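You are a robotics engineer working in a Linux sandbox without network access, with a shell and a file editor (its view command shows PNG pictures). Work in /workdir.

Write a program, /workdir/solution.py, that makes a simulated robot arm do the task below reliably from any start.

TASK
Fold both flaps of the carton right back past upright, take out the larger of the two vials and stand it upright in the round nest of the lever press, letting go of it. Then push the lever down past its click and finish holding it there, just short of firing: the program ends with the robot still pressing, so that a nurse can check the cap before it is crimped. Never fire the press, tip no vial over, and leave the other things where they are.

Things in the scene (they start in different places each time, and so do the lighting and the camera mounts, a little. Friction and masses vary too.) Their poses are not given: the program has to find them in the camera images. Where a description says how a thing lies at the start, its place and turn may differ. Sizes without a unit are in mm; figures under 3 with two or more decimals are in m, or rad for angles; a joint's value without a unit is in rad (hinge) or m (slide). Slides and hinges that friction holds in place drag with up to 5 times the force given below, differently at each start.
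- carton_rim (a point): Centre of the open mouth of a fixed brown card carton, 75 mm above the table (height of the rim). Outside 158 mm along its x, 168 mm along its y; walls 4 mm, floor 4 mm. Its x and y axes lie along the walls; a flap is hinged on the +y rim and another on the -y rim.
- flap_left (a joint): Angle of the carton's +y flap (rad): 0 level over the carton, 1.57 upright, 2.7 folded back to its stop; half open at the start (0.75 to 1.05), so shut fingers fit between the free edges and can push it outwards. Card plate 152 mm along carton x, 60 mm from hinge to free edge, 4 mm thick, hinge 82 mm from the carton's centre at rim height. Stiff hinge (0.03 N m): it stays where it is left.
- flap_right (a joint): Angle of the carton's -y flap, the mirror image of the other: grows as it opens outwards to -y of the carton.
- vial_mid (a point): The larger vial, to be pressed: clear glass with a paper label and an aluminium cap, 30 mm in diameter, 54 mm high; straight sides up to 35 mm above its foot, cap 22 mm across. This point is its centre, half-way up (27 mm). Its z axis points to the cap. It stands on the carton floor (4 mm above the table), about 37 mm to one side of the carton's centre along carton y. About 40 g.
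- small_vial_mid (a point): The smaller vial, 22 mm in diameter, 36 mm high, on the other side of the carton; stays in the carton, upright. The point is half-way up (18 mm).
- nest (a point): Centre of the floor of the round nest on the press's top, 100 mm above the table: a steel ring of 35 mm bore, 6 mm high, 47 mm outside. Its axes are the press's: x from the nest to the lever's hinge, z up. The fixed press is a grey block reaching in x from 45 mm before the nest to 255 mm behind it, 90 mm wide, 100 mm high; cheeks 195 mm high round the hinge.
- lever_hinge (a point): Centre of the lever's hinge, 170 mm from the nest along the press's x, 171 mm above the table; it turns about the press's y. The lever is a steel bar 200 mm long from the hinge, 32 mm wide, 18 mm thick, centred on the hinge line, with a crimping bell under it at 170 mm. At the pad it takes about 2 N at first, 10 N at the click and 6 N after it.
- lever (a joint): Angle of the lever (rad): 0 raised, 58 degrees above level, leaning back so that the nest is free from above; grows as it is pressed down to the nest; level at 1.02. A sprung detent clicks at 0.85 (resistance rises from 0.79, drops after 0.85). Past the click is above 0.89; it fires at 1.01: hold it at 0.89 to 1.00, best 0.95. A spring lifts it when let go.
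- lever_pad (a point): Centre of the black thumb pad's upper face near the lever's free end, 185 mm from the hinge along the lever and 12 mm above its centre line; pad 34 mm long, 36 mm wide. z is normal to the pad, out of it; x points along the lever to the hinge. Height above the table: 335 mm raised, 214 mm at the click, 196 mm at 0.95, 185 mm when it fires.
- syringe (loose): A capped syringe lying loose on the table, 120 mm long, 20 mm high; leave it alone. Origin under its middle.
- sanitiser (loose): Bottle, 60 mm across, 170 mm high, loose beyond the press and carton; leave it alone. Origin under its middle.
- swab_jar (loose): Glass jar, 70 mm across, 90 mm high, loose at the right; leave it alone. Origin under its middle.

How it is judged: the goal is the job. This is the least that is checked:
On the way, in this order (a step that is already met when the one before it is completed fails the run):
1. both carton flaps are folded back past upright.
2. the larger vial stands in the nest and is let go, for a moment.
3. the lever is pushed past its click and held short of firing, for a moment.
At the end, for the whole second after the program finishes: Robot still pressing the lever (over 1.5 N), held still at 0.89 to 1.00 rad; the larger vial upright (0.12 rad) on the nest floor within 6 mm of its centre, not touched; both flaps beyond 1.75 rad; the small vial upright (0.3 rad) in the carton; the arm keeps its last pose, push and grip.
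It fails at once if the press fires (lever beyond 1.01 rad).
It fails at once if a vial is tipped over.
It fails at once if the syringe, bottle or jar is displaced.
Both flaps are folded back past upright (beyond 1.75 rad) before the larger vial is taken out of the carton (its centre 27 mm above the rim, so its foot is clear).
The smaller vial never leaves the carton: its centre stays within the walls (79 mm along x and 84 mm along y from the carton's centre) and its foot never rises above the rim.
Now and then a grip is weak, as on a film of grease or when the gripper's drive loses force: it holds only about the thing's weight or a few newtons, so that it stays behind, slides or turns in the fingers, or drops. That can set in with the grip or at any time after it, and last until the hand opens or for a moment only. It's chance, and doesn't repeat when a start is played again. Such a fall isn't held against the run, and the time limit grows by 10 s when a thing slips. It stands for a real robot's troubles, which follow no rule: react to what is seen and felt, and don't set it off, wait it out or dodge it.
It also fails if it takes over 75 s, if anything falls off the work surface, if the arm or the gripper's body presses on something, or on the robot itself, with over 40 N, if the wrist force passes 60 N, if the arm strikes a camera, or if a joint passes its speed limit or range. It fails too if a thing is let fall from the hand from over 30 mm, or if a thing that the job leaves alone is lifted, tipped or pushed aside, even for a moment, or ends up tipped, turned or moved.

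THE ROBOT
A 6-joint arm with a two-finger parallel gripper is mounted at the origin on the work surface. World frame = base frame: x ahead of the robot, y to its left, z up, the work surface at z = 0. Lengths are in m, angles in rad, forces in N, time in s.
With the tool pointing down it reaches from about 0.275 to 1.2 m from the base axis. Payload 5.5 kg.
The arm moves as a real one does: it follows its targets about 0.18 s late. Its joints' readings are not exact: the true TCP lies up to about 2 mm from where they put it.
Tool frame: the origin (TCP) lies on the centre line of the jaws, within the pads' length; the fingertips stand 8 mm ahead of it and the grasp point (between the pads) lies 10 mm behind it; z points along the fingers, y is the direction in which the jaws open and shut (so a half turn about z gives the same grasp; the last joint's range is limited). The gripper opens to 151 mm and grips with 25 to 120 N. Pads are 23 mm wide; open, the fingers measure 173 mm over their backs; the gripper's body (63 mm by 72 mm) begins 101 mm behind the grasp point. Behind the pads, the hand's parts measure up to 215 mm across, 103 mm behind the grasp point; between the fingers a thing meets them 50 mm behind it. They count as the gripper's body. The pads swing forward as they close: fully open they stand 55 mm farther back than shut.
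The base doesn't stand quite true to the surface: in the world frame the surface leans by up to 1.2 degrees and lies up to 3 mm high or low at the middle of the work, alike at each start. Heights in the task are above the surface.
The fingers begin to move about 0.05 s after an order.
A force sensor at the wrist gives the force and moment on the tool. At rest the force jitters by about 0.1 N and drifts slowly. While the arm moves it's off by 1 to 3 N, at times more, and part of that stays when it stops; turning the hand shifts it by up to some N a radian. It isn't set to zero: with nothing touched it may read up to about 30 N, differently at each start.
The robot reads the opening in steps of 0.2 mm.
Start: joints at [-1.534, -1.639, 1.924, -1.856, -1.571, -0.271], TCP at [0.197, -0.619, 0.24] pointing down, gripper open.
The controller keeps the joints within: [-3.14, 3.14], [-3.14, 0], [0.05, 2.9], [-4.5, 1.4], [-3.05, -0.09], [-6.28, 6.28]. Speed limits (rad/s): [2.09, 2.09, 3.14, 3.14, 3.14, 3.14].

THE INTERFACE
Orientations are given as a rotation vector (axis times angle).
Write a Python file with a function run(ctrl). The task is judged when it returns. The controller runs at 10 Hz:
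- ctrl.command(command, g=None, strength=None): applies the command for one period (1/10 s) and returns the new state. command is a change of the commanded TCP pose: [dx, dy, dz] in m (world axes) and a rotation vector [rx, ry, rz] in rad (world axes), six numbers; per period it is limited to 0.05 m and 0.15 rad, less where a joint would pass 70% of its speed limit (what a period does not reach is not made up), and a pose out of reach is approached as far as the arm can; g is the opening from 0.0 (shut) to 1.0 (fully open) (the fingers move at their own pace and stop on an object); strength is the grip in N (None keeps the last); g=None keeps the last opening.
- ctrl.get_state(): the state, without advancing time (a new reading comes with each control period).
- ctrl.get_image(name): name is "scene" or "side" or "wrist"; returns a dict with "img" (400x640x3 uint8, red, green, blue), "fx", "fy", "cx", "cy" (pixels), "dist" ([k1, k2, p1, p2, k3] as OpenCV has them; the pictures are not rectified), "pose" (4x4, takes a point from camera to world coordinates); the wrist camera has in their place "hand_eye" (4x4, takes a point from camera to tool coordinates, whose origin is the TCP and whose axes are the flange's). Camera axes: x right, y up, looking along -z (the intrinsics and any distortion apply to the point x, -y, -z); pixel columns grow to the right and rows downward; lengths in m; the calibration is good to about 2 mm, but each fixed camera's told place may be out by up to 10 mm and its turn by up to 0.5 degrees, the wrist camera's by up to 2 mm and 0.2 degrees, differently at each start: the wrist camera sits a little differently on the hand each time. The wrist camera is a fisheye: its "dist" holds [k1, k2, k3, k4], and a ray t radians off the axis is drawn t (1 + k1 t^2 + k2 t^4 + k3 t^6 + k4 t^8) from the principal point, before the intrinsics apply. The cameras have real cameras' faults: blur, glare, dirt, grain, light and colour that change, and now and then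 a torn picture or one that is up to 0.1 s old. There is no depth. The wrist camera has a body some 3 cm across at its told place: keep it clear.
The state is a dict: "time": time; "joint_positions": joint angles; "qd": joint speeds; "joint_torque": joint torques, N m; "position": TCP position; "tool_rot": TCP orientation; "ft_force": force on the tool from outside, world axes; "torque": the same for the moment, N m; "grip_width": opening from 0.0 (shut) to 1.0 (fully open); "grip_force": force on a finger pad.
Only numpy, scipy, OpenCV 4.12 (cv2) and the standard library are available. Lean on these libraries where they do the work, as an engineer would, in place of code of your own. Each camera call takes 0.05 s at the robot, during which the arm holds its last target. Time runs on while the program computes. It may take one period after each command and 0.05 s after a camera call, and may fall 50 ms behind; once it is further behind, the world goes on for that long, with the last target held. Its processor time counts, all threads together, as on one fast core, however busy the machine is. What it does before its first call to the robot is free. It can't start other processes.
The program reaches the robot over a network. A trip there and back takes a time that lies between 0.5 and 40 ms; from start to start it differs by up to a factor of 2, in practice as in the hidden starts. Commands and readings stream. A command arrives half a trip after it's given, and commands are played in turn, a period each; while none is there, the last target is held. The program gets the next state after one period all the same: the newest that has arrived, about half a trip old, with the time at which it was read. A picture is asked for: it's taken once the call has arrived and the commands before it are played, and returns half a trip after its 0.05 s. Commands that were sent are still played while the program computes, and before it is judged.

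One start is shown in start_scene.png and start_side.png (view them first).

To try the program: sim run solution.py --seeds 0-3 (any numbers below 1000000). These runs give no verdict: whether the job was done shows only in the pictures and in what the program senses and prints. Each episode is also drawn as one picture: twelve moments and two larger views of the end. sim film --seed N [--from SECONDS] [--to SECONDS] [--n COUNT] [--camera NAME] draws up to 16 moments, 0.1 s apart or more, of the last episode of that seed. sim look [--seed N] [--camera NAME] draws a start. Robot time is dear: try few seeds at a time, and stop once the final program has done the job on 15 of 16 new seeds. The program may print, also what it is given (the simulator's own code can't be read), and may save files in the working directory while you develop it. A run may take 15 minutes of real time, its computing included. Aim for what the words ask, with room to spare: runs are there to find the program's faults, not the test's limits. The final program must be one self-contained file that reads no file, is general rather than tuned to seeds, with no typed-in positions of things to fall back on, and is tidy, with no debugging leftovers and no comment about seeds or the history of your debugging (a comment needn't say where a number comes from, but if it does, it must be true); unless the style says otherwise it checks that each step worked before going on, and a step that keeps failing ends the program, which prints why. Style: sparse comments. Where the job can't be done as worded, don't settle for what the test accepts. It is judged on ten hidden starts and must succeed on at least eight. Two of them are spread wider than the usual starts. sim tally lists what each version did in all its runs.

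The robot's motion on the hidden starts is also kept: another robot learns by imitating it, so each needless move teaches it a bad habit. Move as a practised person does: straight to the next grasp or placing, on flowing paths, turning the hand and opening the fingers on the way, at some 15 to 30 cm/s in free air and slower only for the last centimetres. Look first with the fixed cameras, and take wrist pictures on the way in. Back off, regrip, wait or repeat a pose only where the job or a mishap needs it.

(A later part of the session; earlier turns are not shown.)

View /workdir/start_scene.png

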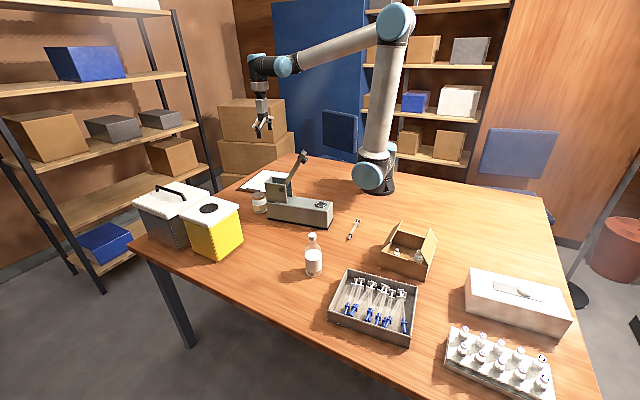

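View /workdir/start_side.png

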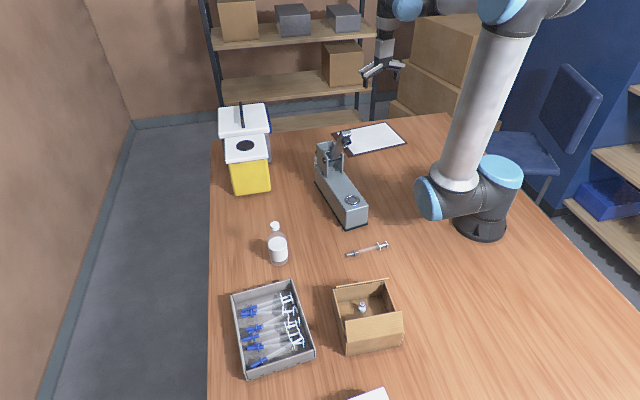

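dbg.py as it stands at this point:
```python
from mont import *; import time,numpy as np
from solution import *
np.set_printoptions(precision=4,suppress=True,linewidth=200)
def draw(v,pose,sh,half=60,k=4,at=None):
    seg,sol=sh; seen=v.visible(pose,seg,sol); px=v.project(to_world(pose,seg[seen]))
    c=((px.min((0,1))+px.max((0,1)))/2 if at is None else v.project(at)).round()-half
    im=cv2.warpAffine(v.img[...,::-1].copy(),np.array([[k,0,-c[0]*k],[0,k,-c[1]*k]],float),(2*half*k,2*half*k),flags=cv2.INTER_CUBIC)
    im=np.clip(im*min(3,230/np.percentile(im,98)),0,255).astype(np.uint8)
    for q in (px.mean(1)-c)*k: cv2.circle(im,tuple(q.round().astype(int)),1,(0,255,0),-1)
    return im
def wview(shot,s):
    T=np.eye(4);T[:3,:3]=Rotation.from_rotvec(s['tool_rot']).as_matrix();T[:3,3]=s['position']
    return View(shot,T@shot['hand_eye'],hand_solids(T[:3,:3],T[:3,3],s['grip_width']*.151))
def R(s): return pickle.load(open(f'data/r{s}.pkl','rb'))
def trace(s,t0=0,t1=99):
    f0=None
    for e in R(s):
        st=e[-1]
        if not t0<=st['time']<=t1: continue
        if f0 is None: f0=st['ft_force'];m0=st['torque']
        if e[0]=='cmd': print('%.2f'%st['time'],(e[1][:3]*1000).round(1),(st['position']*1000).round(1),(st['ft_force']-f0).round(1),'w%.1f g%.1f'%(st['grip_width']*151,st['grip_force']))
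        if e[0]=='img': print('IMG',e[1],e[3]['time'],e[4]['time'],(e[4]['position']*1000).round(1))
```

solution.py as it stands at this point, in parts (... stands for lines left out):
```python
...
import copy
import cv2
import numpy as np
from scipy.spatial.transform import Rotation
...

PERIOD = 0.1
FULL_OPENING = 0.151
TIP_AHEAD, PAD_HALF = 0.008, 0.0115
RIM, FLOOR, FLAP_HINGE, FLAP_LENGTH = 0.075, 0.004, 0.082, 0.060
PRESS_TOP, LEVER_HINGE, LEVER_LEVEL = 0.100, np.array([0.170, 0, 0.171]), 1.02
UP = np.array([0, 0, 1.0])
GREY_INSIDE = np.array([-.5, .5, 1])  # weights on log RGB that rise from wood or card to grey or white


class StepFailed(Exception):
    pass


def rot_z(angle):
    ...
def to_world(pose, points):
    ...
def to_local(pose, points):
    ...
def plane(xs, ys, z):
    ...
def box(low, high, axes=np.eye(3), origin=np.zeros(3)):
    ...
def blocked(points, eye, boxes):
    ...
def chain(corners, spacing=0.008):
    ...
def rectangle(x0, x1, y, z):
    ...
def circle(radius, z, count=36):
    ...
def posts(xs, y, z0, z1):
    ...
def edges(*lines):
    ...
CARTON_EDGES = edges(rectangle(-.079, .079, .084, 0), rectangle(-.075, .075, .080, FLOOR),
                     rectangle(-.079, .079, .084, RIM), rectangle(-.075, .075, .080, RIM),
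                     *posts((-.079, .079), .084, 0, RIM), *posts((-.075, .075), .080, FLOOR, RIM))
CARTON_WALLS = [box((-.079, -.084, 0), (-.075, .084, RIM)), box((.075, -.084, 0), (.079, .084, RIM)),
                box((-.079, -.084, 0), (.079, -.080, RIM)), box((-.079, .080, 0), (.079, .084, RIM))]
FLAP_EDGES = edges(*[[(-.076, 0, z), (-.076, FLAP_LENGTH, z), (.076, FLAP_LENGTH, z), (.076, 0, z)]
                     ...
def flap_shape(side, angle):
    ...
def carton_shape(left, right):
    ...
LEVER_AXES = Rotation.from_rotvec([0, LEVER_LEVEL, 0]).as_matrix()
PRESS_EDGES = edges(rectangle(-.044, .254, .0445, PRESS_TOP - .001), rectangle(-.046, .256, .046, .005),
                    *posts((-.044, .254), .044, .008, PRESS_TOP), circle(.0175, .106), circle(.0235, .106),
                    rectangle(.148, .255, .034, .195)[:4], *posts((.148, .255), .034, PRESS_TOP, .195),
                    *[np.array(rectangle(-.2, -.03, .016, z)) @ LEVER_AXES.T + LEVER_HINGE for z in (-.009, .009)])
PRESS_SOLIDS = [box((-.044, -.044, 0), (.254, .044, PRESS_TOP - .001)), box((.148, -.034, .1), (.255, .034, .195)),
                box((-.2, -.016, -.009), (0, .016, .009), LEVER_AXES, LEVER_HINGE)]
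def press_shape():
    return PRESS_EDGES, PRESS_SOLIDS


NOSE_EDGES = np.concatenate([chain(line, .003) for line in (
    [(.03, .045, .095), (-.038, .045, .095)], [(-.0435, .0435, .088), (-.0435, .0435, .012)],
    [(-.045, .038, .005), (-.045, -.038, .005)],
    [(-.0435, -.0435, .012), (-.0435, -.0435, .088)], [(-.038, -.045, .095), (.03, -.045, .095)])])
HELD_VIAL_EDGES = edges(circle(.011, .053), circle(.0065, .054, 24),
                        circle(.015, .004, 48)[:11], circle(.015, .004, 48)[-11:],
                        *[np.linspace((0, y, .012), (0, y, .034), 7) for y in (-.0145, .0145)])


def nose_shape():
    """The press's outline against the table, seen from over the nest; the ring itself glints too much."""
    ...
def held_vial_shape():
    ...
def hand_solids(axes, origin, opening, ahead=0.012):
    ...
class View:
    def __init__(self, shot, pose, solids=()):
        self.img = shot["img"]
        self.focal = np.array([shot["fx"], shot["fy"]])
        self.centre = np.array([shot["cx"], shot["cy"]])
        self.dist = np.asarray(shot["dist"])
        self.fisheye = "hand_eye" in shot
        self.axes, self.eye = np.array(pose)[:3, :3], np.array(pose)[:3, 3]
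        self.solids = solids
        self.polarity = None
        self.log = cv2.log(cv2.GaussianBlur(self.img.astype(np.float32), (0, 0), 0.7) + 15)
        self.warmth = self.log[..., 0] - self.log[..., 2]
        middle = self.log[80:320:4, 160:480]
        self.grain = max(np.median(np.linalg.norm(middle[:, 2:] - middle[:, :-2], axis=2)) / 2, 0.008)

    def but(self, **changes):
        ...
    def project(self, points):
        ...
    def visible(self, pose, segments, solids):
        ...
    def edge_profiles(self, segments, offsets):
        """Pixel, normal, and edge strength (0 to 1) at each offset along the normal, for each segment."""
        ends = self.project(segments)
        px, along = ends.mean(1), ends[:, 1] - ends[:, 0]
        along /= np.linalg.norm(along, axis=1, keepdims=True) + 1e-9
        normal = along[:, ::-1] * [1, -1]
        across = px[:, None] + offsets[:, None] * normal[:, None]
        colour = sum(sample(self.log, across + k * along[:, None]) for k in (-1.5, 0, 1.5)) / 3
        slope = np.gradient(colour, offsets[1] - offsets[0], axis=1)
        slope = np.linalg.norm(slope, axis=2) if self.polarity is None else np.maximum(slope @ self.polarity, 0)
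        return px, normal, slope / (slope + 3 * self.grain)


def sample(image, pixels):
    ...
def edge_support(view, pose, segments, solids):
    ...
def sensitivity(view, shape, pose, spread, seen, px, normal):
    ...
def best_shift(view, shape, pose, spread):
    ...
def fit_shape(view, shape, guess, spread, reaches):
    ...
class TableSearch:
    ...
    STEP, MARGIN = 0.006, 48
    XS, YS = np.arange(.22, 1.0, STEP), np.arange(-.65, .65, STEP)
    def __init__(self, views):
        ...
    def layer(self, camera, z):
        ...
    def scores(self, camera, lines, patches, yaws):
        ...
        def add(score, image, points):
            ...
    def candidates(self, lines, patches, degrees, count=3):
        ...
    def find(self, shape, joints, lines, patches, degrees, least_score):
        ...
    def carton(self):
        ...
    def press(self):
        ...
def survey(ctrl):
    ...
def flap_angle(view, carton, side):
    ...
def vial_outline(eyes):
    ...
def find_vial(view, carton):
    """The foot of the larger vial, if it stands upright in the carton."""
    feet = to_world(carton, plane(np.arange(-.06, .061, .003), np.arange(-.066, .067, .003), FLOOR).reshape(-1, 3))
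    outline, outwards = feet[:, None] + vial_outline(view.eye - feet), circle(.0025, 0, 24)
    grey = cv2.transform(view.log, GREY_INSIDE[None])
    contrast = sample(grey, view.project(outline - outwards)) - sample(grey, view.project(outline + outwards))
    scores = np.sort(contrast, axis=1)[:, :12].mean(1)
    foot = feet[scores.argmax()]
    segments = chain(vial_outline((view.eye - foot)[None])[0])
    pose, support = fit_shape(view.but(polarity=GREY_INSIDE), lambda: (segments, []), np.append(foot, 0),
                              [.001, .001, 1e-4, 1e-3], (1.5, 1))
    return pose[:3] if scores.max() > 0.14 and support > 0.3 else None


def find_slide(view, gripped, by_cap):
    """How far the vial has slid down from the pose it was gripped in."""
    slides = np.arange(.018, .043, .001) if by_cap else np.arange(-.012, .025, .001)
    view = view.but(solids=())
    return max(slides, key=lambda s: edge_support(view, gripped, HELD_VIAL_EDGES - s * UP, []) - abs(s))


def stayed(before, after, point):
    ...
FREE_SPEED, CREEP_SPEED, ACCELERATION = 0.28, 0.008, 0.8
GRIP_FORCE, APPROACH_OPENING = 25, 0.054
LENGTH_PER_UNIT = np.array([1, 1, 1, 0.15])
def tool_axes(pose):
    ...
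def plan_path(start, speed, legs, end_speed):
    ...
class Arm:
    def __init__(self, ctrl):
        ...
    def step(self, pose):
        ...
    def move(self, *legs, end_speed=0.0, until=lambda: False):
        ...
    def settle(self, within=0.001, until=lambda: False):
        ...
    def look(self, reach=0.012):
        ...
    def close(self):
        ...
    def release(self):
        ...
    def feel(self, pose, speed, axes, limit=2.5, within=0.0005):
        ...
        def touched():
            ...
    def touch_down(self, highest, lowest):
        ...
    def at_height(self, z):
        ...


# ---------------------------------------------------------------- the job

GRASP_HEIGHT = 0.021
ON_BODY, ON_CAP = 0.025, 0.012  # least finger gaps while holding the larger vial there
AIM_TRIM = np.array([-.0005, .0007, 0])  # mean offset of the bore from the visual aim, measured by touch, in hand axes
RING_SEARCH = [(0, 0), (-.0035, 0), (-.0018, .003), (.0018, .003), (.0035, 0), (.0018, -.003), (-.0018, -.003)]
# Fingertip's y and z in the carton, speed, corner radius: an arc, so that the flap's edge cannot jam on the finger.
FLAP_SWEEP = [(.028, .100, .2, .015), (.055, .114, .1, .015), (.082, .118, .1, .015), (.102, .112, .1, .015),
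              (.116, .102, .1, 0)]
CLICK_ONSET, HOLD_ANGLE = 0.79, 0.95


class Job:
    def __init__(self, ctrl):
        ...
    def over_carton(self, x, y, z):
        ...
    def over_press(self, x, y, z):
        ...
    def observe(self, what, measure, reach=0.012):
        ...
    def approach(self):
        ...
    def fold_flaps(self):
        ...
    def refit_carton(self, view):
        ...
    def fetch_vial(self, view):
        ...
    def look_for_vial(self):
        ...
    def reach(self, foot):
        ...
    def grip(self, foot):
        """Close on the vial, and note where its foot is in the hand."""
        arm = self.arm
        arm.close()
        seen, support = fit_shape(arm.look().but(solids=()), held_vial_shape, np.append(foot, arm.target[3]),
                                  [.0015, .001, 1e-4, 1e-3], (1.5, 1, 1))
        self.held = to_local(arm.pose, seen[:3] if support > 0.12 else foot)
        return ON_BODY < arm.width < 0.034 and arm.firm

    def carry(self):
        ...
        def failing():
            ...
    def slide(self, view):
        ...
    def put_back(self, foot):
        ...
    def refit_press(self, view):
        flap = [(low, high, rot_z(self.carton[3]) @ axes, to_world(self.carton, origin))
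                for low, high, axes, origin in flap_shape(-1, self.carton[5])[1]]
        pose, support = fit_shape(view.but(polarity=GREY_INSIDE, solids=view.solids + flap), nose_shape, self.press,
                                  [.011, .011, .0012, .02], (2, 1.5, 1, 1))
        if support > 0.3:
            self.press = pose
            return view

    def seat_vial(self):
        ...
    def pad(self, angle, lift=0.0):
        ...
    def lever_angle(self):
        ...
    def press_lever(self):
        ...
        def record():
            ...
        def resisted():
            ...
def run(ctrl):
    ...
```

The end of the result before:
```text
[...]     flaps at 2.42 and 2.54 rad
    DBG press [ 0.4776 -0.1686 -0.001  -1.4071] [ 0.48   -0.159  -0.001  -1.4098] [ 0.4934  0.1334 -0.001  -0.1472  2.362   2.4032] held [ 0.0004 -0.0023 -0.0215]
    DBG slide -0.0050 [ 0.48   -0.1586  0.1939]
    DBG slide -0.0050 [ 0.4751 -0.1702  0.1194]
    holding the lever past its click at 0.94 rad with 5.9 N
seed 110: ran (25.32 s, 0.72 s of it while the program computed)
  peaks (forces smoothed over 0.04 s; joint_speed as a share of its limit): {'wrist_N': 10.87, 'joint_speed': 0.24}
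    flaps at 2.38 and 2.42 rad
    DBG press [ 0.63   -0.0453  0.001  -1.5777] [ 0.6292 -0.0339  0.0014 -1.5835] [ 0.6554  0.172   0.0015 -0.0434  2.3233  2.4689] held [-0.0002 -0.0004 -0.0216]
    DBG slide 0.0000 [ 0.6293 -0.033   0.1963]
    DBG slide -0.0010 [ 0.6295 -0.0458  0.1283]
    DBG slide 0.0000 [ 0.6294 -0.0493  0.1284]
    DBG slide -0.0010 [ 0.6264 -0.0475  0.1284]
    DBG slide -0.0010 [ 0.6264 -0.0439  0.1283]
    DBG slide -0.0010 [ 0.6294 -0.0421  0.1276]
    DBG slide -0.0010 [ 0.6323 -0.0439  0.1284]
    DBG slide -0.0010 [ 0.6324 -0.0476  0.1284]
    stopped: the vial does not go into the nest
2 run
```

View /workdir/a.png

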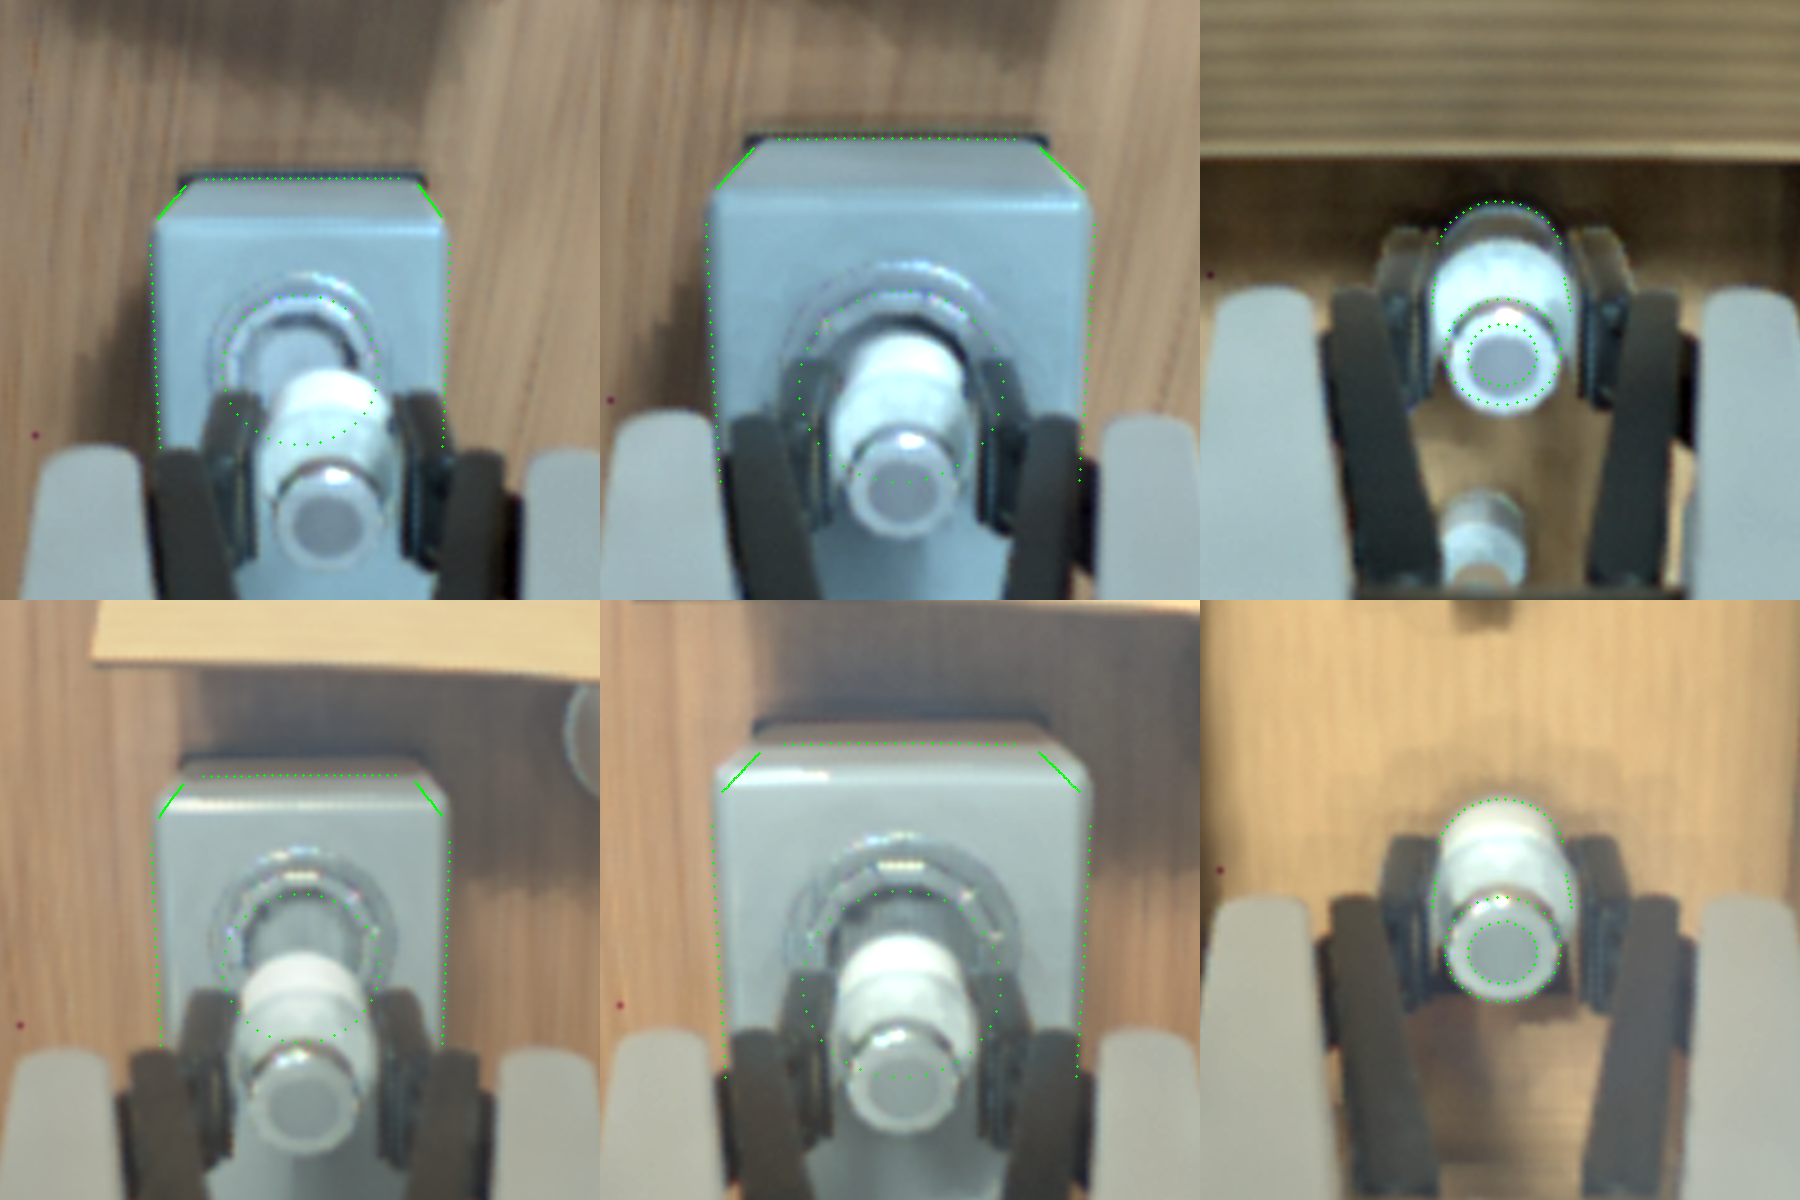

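```bash
cd /workdir; cat > ds.py <<'E'
from dbg import *
import glob
def hand(e):
    T=Rotation.from_rotvec(e[3]['tool_rot']).as_matrix();return np.append(e[3]['position'],np.arctan2(T[1,0],T[0,0]))
D=[]
for s in sorted(int(f[6:-4]) for f in glob.glob('data/r*.pkl')):
    I=[e for e in R(s) if e[0]=='img' and e[1]=='wrist' and .17<e[3]['grip_width']<.21]
    g=[e for e in I if e[3]['position'][2]<.028];h=[e for e in I if e[3]['position'][2]>.17];t=[e for e in I if .11<e[3]['position'][2]<.14]
    if h: D.append((s,g[-1] if g else h[0],h[0],t[0]))
E
cat > t10.py <<'E'
from ds import *
SIDES=NOSE_EDGES[(NOSE_EDGES[:,:,2]>.09).all(1)];FOOT=NOSE_EDGES[(NOSE_EDGES[:,:,2]<.006).all(1)];POST=NOSE_EDGES[np.abs(NOSE_EDGES[:,0,2]-NOSE_EDGES[:,1,2])>1e-5]
TOP=chain([(-.0435,.038,.0985),(-.0435,-.038,.0985)],.003);RING=edges(circle(.0175,.106),circle(.0235,.106),circle(.0285,.101))
B=np.array([.6,.6,.6]);xs=np.arange(-.02,.0201,.0005);ims=[]
for s,g,h,t in D:
    v=wview(h[2],h[3]);H=hand(h);T=Rotation.from_rotvec(h[3]['tool_rot']).as_matrix();v.solids=hand_solids(T,H[:3],.028,.025)
    P=np.array([*hand(t)[:2],-.001,H[3]+np.pi])
    p,_=fit_shape(v.but(polarity=GREY_INSIDE),nose_shape,P,[.005,.005,.0012,.02],(2,1.5,1,1))
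    if s==110: p[:3]=to_world(p,[-.007,0,0])
    im=np.full((260,400,3),255,np.uint8);cv2.line(im,(200,0),(200,260),(200,200,200));cv2.putText(im,str(s),(5,20),0,.6,(0,0,0))
    for S,pol,col in((FOOT,GREY_INSIDE,(255,0,0)),(FOOT,B,(0,0,255)),(POST,GREY_INSIDE,(0,160,0)),(RING,None,(0,0,0)),(TOP,None,(0,200,255))):
        S=S[v.visible(p,S,[])]
        y=np.array([v.but(polarity=pol).edge_profiles(to_world(p,S+[x,0,0]),np.array([-.5,0,.5]))[2][:,1].mean() for x in xs])
        cv2.polylines(im,[np.c_[200+xs*1e4,259-y*255].astype(np.int32)],False,col,1,cv2.LINE_AA)
    ims.append(im)
cv2.imwrite('a.png',grid(ims,5))
SG=edges(circle(.011,.053),circle(.0065,.054,24)[::-1],circle(.015,.004,48)[:11],circle(.015,.004,48)[-11:],np.linspace((0,.0145,.012),(0,.0145,.034),7),np.linspace((0,-.0145,.034),(0,-.0145,.012),7))
for s,*E in D:
    o=[]
    for mode in range(3):
        r=[]
        for e in E:
            v=wview(e[2],e[3]).but(solids=(),polarity=B if mode else None);H=hand(e)
            if mode==2: lin=np.exp(v.log);v=v.but(log=lin/lin[195:240,325:355].mean())
            p,q=fit_shape(v,lambda:(SG,[]),np.append(to_world(H,[-.0005,0,-.0216]),H[3]),[.0015,.001,1e-4,1e-3],(1.5,1,1));r.append([*to_local(H,p[:3])[:2]*1e3,q])
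        r=np.array(r);o.append('x %4.1f %4.1f %4.1f y %4.1f %4.1f %4.1f q %.2f'%(*r[:,0],*r[:,1],r[0,2]))
    print('%3d'%s,' | '.join(o))
E
OPENBLAS_NUM_THREADS=1 python3 t10.py
```

View /workdir/a.png

```text
  0 x -1.2 -1.1 -1.4 y -0.5 -0.3 -0.8 q 0.28 | x -1.4 -1.2 -1.4 y -0.5 -0.3 -0.8 q 0.65 | x -1.5 -1.1 -1.4 y -0.5 -0.5 -0.9 q 0.66
  3 x -0.5 -0.1 -0.1 y -0.6 -0.3 -0.4 q 0.25 | x -0.4 -0.1 -0.1 y -0.5 -0.5 -0.5 q 0.58 | x -0.2 -0.2 -0.2 y -0.5 -0.6 -0.5 q 0.61
  4 x -1.4 -1.0 -1.1 y -0.5 -0.7 -0.5 q 0.26 | x -1.4 -1.0 -1.1 y -0.5 -0.7 -0.5 q 0.71 | x -1.4 -1.2 -1.1 y -0.6 -0.7 -0.6 q 0.74
  5 x  0.7  0.3  0.5 y -0.7 -1.0 -0.9 q 0.18 | x  0.1  0.2  0.3 y -1.2 -1.3 -1.1 q 0.36 | x  0.3  0.2  0.2 y -1.0 -1.1 -1.1 q 0.37
  6 x -0.6 -0.9 -0.8 y -0.9 -0.6 -0.8 q 0.22 | x -0.8 -0.8 -0.8 y -0.8 -0.6 -0.8 q 0.41 | x -0.8 -0.9 -0.8 y -0.9 -0.8 -0.9 q 0.41
  7 x -0.0  0.5  0.3 y -0.0 -0.2 -0.0 q 0.25 | x -0.0  0.4  0.3 y -0.0 -0.1 -0.0 q 0.69 | x  0.1  0.3  0.2 y -0.1 -0.1 -0.1 q 0.71
  9 x -0.9 -0.8 -0.7 y -1.2 -1.2 -1.3 q 0.28 | x -0.9 -0.8 -0.7 y -1.2 -1.3 -1.3 q 0.65 | x -0.8 -0.9 -0.9 y -1.2 -1.2 -1.3 q 0.66
 10 x -1.2 -0.8 -0.8 y  0.8  0.3  0.9 q 0.26 | x -1.2 -0.8 -0.8 y  0.8  0.4  0.9 q 0.71 | x -1.1 -1.0 -0.9 y  0.8  0.5  0.8 q 0.73
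 11 x -0.2  0.3  0.2 y -1.2 -1.5 -1.2 q 0.27 | x -0.2  0.3  0.2 y -1.3 -1.4 -1.2 q 0.69 | x  0.1  0.1  0.0 y -1.3 -1.4 -1.3 q 0.70
 12 x -0.6 -0.5 -0.6 y -0.5 -0.6 -0.5 q 0.22 | x -0.6 -0.5 -0.7 y -0.6 -0.7 -0.6 q 0.55 | x -0.6 -0.7 -0.8 y -0.3 -0.4 -0.5 q 0.56
 14 x  0.2 -0.1  0.2 y -0.3 -0.8 -0.6 q 0.21 | x  0.1 -0.2  0.1 y -0.3 -1.4 -0.7 q 0.36 | x  0.2 -0.4 -0.3 y -0.8 -1.1 -0.9 q 0.40
 15 x -0.6 -0.5 -0.6 y  1.2  1.0  1.3 q 0.32 | x -0.6 -0.5 -0.6 y  1.2  1.0  1.3 q 0.69 | x -0.6 -0.6 -0.6 y  1.1  1.0  1.3 q 0.70
 16 x  0.7  0.5  0.5 y -0.5 -0.2 -0.4 q 0.19 | x  0.6  0.3  0.4 y -0.5 -0.5 -0.7 q 0.49 | x  0.6  0.3  0.2 y -0.3 -0.4 -0.6 q 0.49
 17 x -0.7  1.4  1.3 y -0.1 -0.0  0.3 q 0.22 | x -0.8  1.6  2.1 y -0.2  0.0  0.1 q 0.66 | x -0.5  2.0  2.0 y -0.3 -0.4 -0.1 q 0.67
 18 x -1.5 -1.5 -1.3 y -0.3 -0.9 -0.7 q 0.22 | x -1.4 -1.5 -1.3 y -0.4 -0.8 -0.7 q 0.56 | x -1.3 -1.5 -1.5 y -0.4 -0.7 -0.6 q 0.60
 19 x -1.6 -1.3 -1.3 y  0.5  0.4  0.4 q 0.28 | x -1.6 -1.3 -1.3 y  0.5  0.4  0.4 q 0.62 | x -1.5 -1.3 -1.3 y  0.4  0.3  0.3 q 0.64
 20 x -0.1  0.0 -0.0 y -0.4 -0.4 -0.4 q 0.21 | x -0.0  0.0 -0.0 y -0.5 -0.4 -0.4 q 0.55 | x  0.1 -0.0 -0.1 y -0.4 -0.4 -0.4 q 0.60
 21 x -1.5 -1.3 -1.2 y -0.9 -0.4 -0.5 q 0.20 | x -1.5 -1.4 -1.2 y -0.9 -0.7 -0.6 q 0.56 | x -1.2 -1.5 -1.4 y -0.8 -0.8 -0.6 q 0.58
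 22 x -0.2 -0.4 -0.6 y -0.8 -0.5 -0.4 q 0.16 | x -0.4 -0.7 -0.8 y -0.5 -0.2 -0.2 q 0.40 | x -0.3 -0.7 -0.9 y -0.6 -0.5 -0.4 q 0.40
 23 x -2.3 -2.1 -2.1 y -0.7 -0.6 -0.6 q 0.22 | x -2.3 -2.1 -2.1 y -0.7 -0.6 -0.6 q 0.55 | x -2.1 -2.1 -2.2 y -0.8 -0.5 -0.7 q 0.58
 24 x -0.8 -0.4 -0.5 y  0.9  0.3  1.0 q 0.27 | x -0.8 -0.4 -0.5 y  0.9  0.5  1.0 q 0.61 | x -0.7 -0.4 -0.5 y  0.9  0.5  1.0 q 0.64
 25 x -1.3 -1.2 -1.3 y  0.9  0.6  0.8 q 0.22 | x -1.3 -1.3 -1.3 y  0.8  0.6  0.8 q 0.50 | x -1.1 -1.4 -1.4 y  0.7  0.7  0.9 q 0.54
 26 x -0.9 -0.7 -0.6 y  0.0 -0.1  0.1 q 0.28 | x -0.9 -0.7 -0.6 y  0.0 -0.1  0.1 q 0.65 | x -0.8 -0.9 -0.8 y  0.1 -0.2 -0.1 q 0.66
109 x -1.8 -1.7 -1.4 y -2.1 -2.1 -1.8 q 0.20 | x -1.8 -1.7 -1.5 y -2.3 -2.2 -2.1 q 0.58 | x -1.7 -1.8 -1.6 y -2.2 -2.2 -2.2 q 0.61
110 x -0.3 -0.1  0.0 y -0.4 -0.5 -0.5 q 0.28 | x -0.3 -0.1 -0.0 y -0.4 -0.4 -0.4 q 0.61 | x -0.3 -0.2 -0.2 y -0.4 -0.3 -0.4 q 0.61
```

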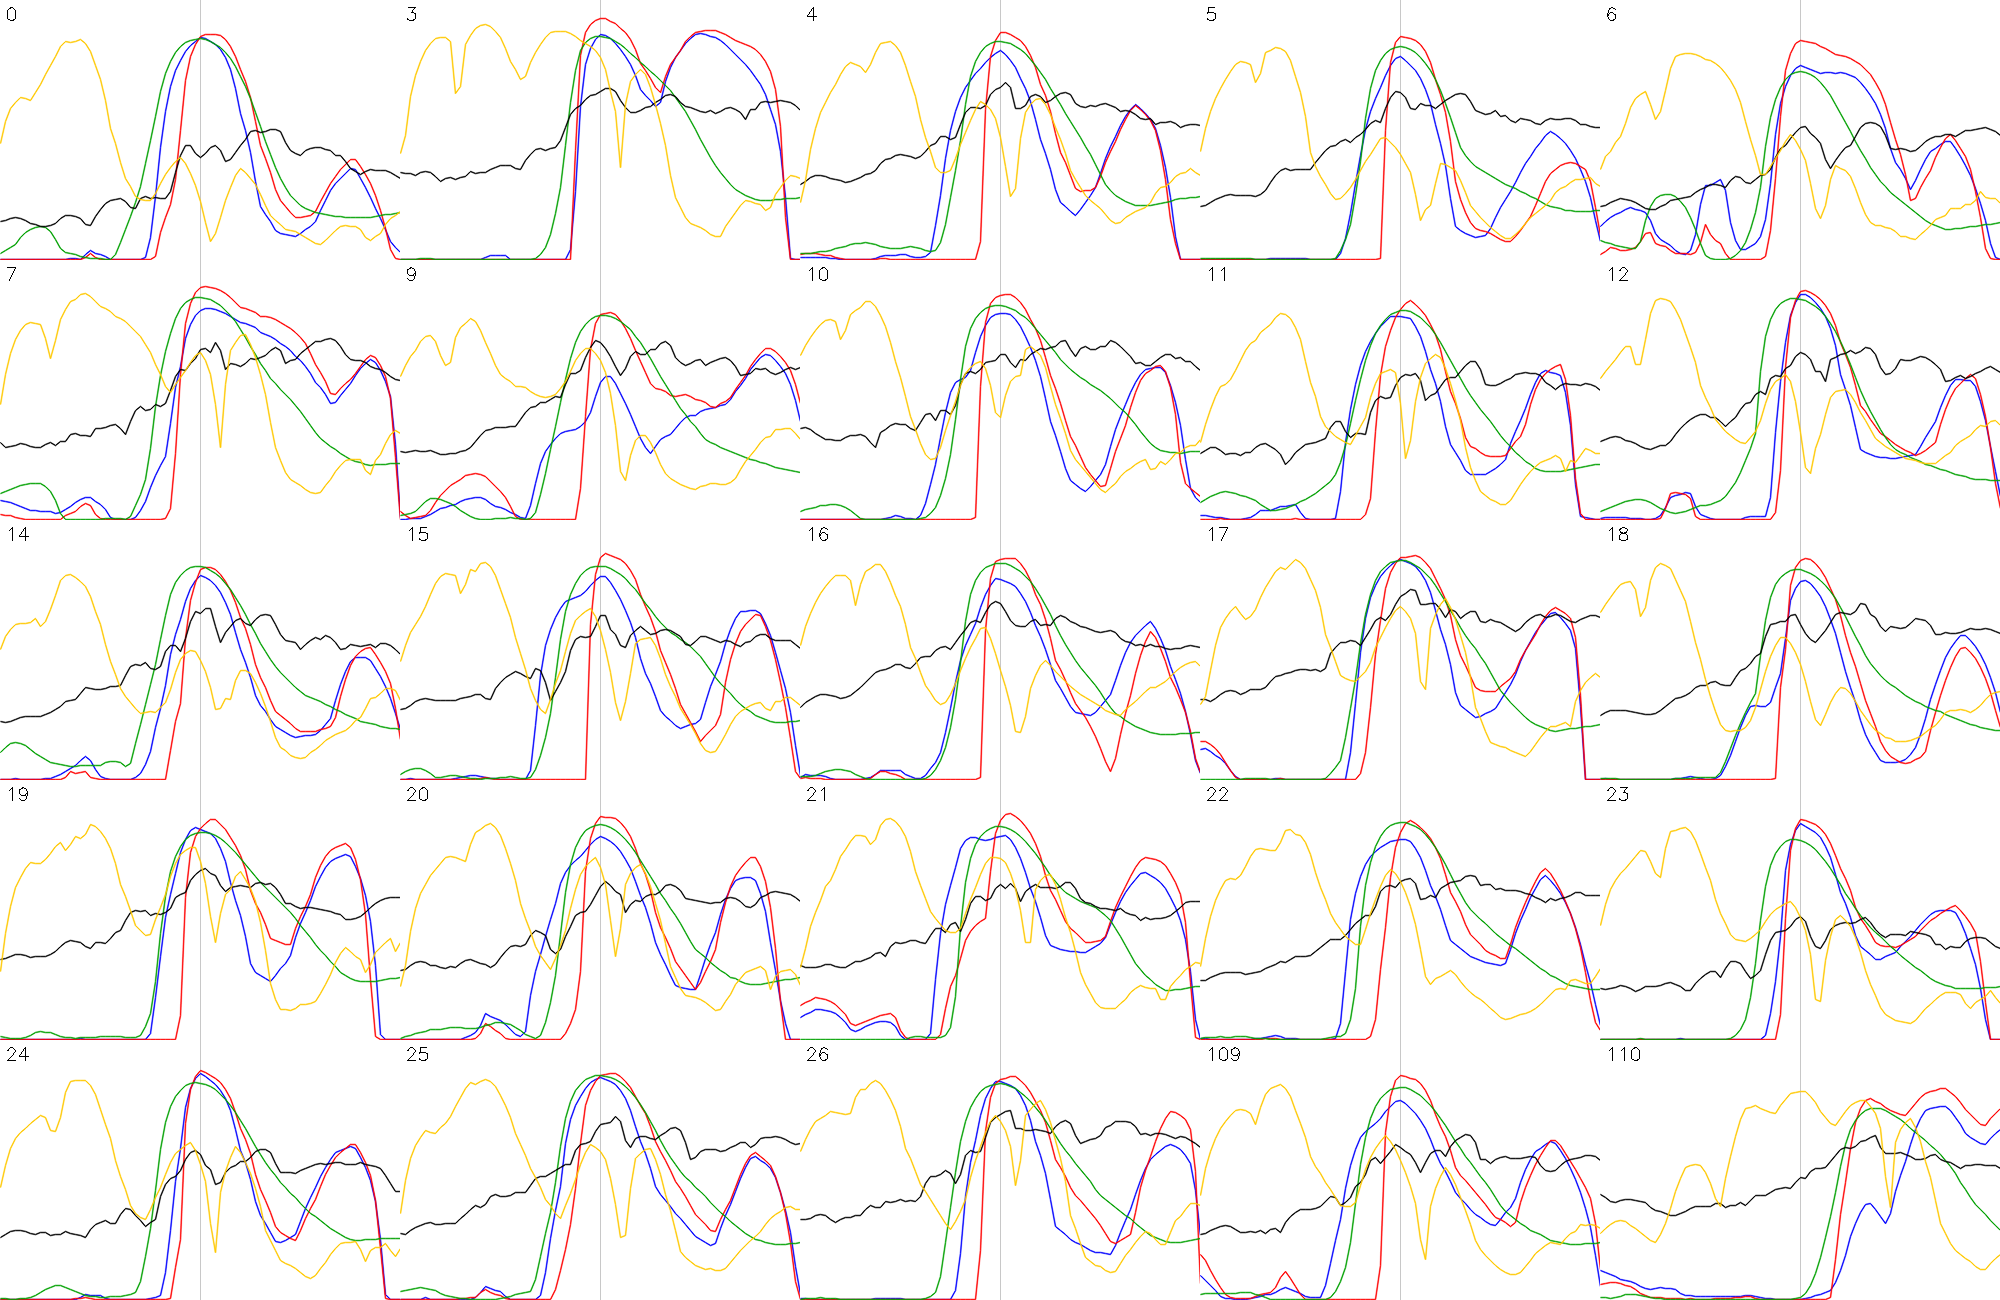

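```bash
cd /workdir; python3 - <<'E'
s=open('solution.py').read()
def r(a,b):
    global s
    assert a in s,a
    s=s.replace(a,b)
r("GREY_INSIDE = np.array([-.5, .5, 1])  # weights on log RGB that rise from wood or card to grey or white\n",
  "# Edge polarities: weights on log RGB whose sum rises into a shape that is drawn anticlockwise.\nGREYER, BRIGHTER = (-.5, .5, 1), (.6, .6, .6)\n")
r("self.polarity = None","self.polarities = []")
r("""        slope = np.linalg.norm(slope, axis=2) if self.polarity is None else np.maximum(slope @ self.polarity, 0)
""","""        if self.polarities:
            slope = (slope @ np.transpose(self.polarities)).max(2, initial=0)
        else:
            slope = np.linalg.norm(slope, axis=2)
""")
r("GREY_INSIDE[None]","np.array([GREYER])")
r("view.but(polarity=GREY_INSIDE), lambda","view.but(polarities=[GREYER]), lambda")
r("""view.but(polarity=GREY_INSIDE, solids=view.solids + flap), nose_shape, self.press,
                                  [.011""","""view.but(polarities=[GREYER, BRIGHTER], solids=view.solids + flap), nose_shape,
                                  self.press, [.011""")
r("    [(-.045, .038, .005), (-.045, -.038, .005)],\n","    [(-.0445, .038, .005), (-.0445, -.038, .005)], [(-.049, -.038, .004), (-.049, .038, .004)],\n")
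r("circle(.0065, .054, 24),","circle(.0065, .054, 24)[::-1],")
r("*[np.linspace((0, y, .012), (0, y, .034), 7) for y in (-.0145, .0145)])","np.linspace((0, .0145, .012), (0, .0145, .034), 7),\n                        np.linspace((0, -.0145, .034), (0, -.0145, .012), 7))")
r("view = view.but(solids=())","view = view.but(solids=(), polarities=[BRIGHTER])")
r("- abs(s))","- 2 * abs(s))")
r("""        seen, support = fit_shape(arm.look().but(solids=()), held_vial_shape,""","""        view = arm.look().but(solids=(), polarities=[BRIGHTER])
        seen, support = fit_shape(view, held_vial_shape,""")
r("[.0015, .001, 1e-4, 1e-3], (1.5, 1, 1))","[.002, .0013, 1e-4, 1e-3], (1.5, 1, 1))")
r("support > 0.12 else foot","support > 0.2 else foot")
r("[(0, 0), (-.0035, 0), (-.0018, .003), (.0018, .003), (.0035, 0), (.0018, -.003), (-.0018, -.003)]","[(0, 0), (.0035, 0), (.007, 0), (.0018, .003), (-.0018, .003), (-.0035, 0), (-.0018, -.003),\n               (.0018, -.003)]")
open('solution.py','w').write(s)
E
cat > t11.py <<'E'
from ds import *
import v15
for s,g,h,t in D:
    v=wview(h[2],h[3]);H=hand(h);T=Rotation.from_rotvec(h[3]['tool_rot']).as_matrix();v.solids=hand_solids(T,H[:3],.028,.025)
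    P=np.array([*hand(t)[:2],-.001,H[3]+np.pi])
    p,_=fit_shape(v.but(polarities=[GREYER]),v15.nose_shape,P,[.005,.005,.0012,.02],(2,1.5,1,1))
    r=[]
    for d in [(0,0),(.015,0),(-.015,.008),(.008,-.014),(-.009,-.01),(.02,.01)]:
        q,k=fit_shape(v.but(polarities=[GREYER,BRIGHTER]),nose_shape,np.array([*to_world(p,[*d,0])[:2],-.001,p[3]+d[1]*2]),[.011,.011,.0012,.02],(2,1.5,1,1));r.append([*to_local(p,q[:3])*1e3,k])
    r=np.array(r)
    G=hand(g);a,_=fit_shape(wview(g[2],g[3]).but(solids=(),polarities=[BRIGHTER]),held_vial_shape,np.append(to_world(G,[0,0,-.0216]),G[3]),[.002,.0013,1e-4,1e-3],(1.5,1,1));held=to_local(G,a[:3])
    print(s,r.mean(0).round(1),np.ptp(r,axis=0).round(1)[:2],(held[:2]*1e3).round(1),[round(1e3*find_slide(wview(e[2],e[3]),np.append(to_world(hand(e),held),hand(e)[3]),False)) for e in(h,t)])
E
OPENBLAS_NUM_THREADS=1 python3 t11.py
```

```text
0 [0.2 0.1 0.  0.6] [0.1 0.2] [-1.5 -0.6] [0, 0]
3 [-0.4  0.1 -0.4  0.4] [0.1 0.1] [-0.3 -0.5] [0, 0]
4 [ 0.1  0.  -0.1  0.6] [0.1 0. ] [-1.4 -0.5] [0, -2]
5 [ 0.1  0.2 -0.5  0.6] [0.1 0.2] [ 0.5 -0.9] [-1, -3]
6 [-0.1 -0.1 -0.2  0.5] [0.3 0.2] [-0.8 -0.9] [0, 0]
7 [-0.1  0.1 -0.1  0.5] [0.1 0.3] [ 0. -0.] [0, -2]
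9 [ 0.1  0.2 -0.5  0.5] [0.1 0.2] [-0.9 -1.2] [1, 0]
10 [ 0.  -0.  -0.1  0.6] [0.1 0.2] [-1.2  0.8] [0, 0]
11 [0.4 0.  0.2 0.5] [0.1 0.2] [-0.1 -1.3] [0, 0]
12 [ 0.   0.2 -0.3  0.7] [0.1 0.2] [-0.6 -0.6] [1, 1]
14 [-0.1  0.2 -0.2  0.6] [0.1 0.3] [ 0.3 -0.5] [-4, -2]
15 [0.4 0.  0.  0.5] [0.1 0.2] [-0.6  1.2] [0, 0]
16 [ 0.1  0.  -0.1  0.6] [0.1 0.2] [ 0.7 -0.5] [-2, -2]
17 [ 0.3 -0.   0.   0.6] [0.  0.1] [-0.7 -0.2] [11, 12]
18 [-0.   0.4 -0.5  0.6] [0.1 0.2] [-1.4 -0.5] [0, -2]
19 [ 0.6 -0.   0.3  0.4] [0.  0.1] [-1.6  0.5] [-1, -1]
20 [0.1 0.  0.  0.5] [0.1 0.1] [-0.  -0.5] [0, 0]
21 [ 0.2 -0.   0.1  0.5] [0.2 0.1] [-1.5 -0.9] [0, -1]
22 [ 0.3 -0.   0.3  0.5] [0.1 0.3] [-0.3 -0.6] [-1, 0]
23 [-0.1  0.  -0.1  0.5] [0.1 0.1] [-2.3 -0.8] [0, -1]
24 [-0.1 -0.1 -0.2  0.6] [0.1 0.1] [-0.8  1. ] [0, -1]
25 [ 0.2  0.1 -0.2  0.5] [0.  0.2] [-1.3  0.8] [0, 0]
26 [ 0.1  0.  -0.   0.6] [0.1 0.2] [-0.9  0. ] [-1, -1]
109 [-0.   0.1 -0.2  0.5] [0.1 0.2] [-1.8 -2.3] [0, -1]
110 [-0.4  0.3  0.2  0.4] [0.1 0.2] [-0.2 -0.4] [-1, -1]
```

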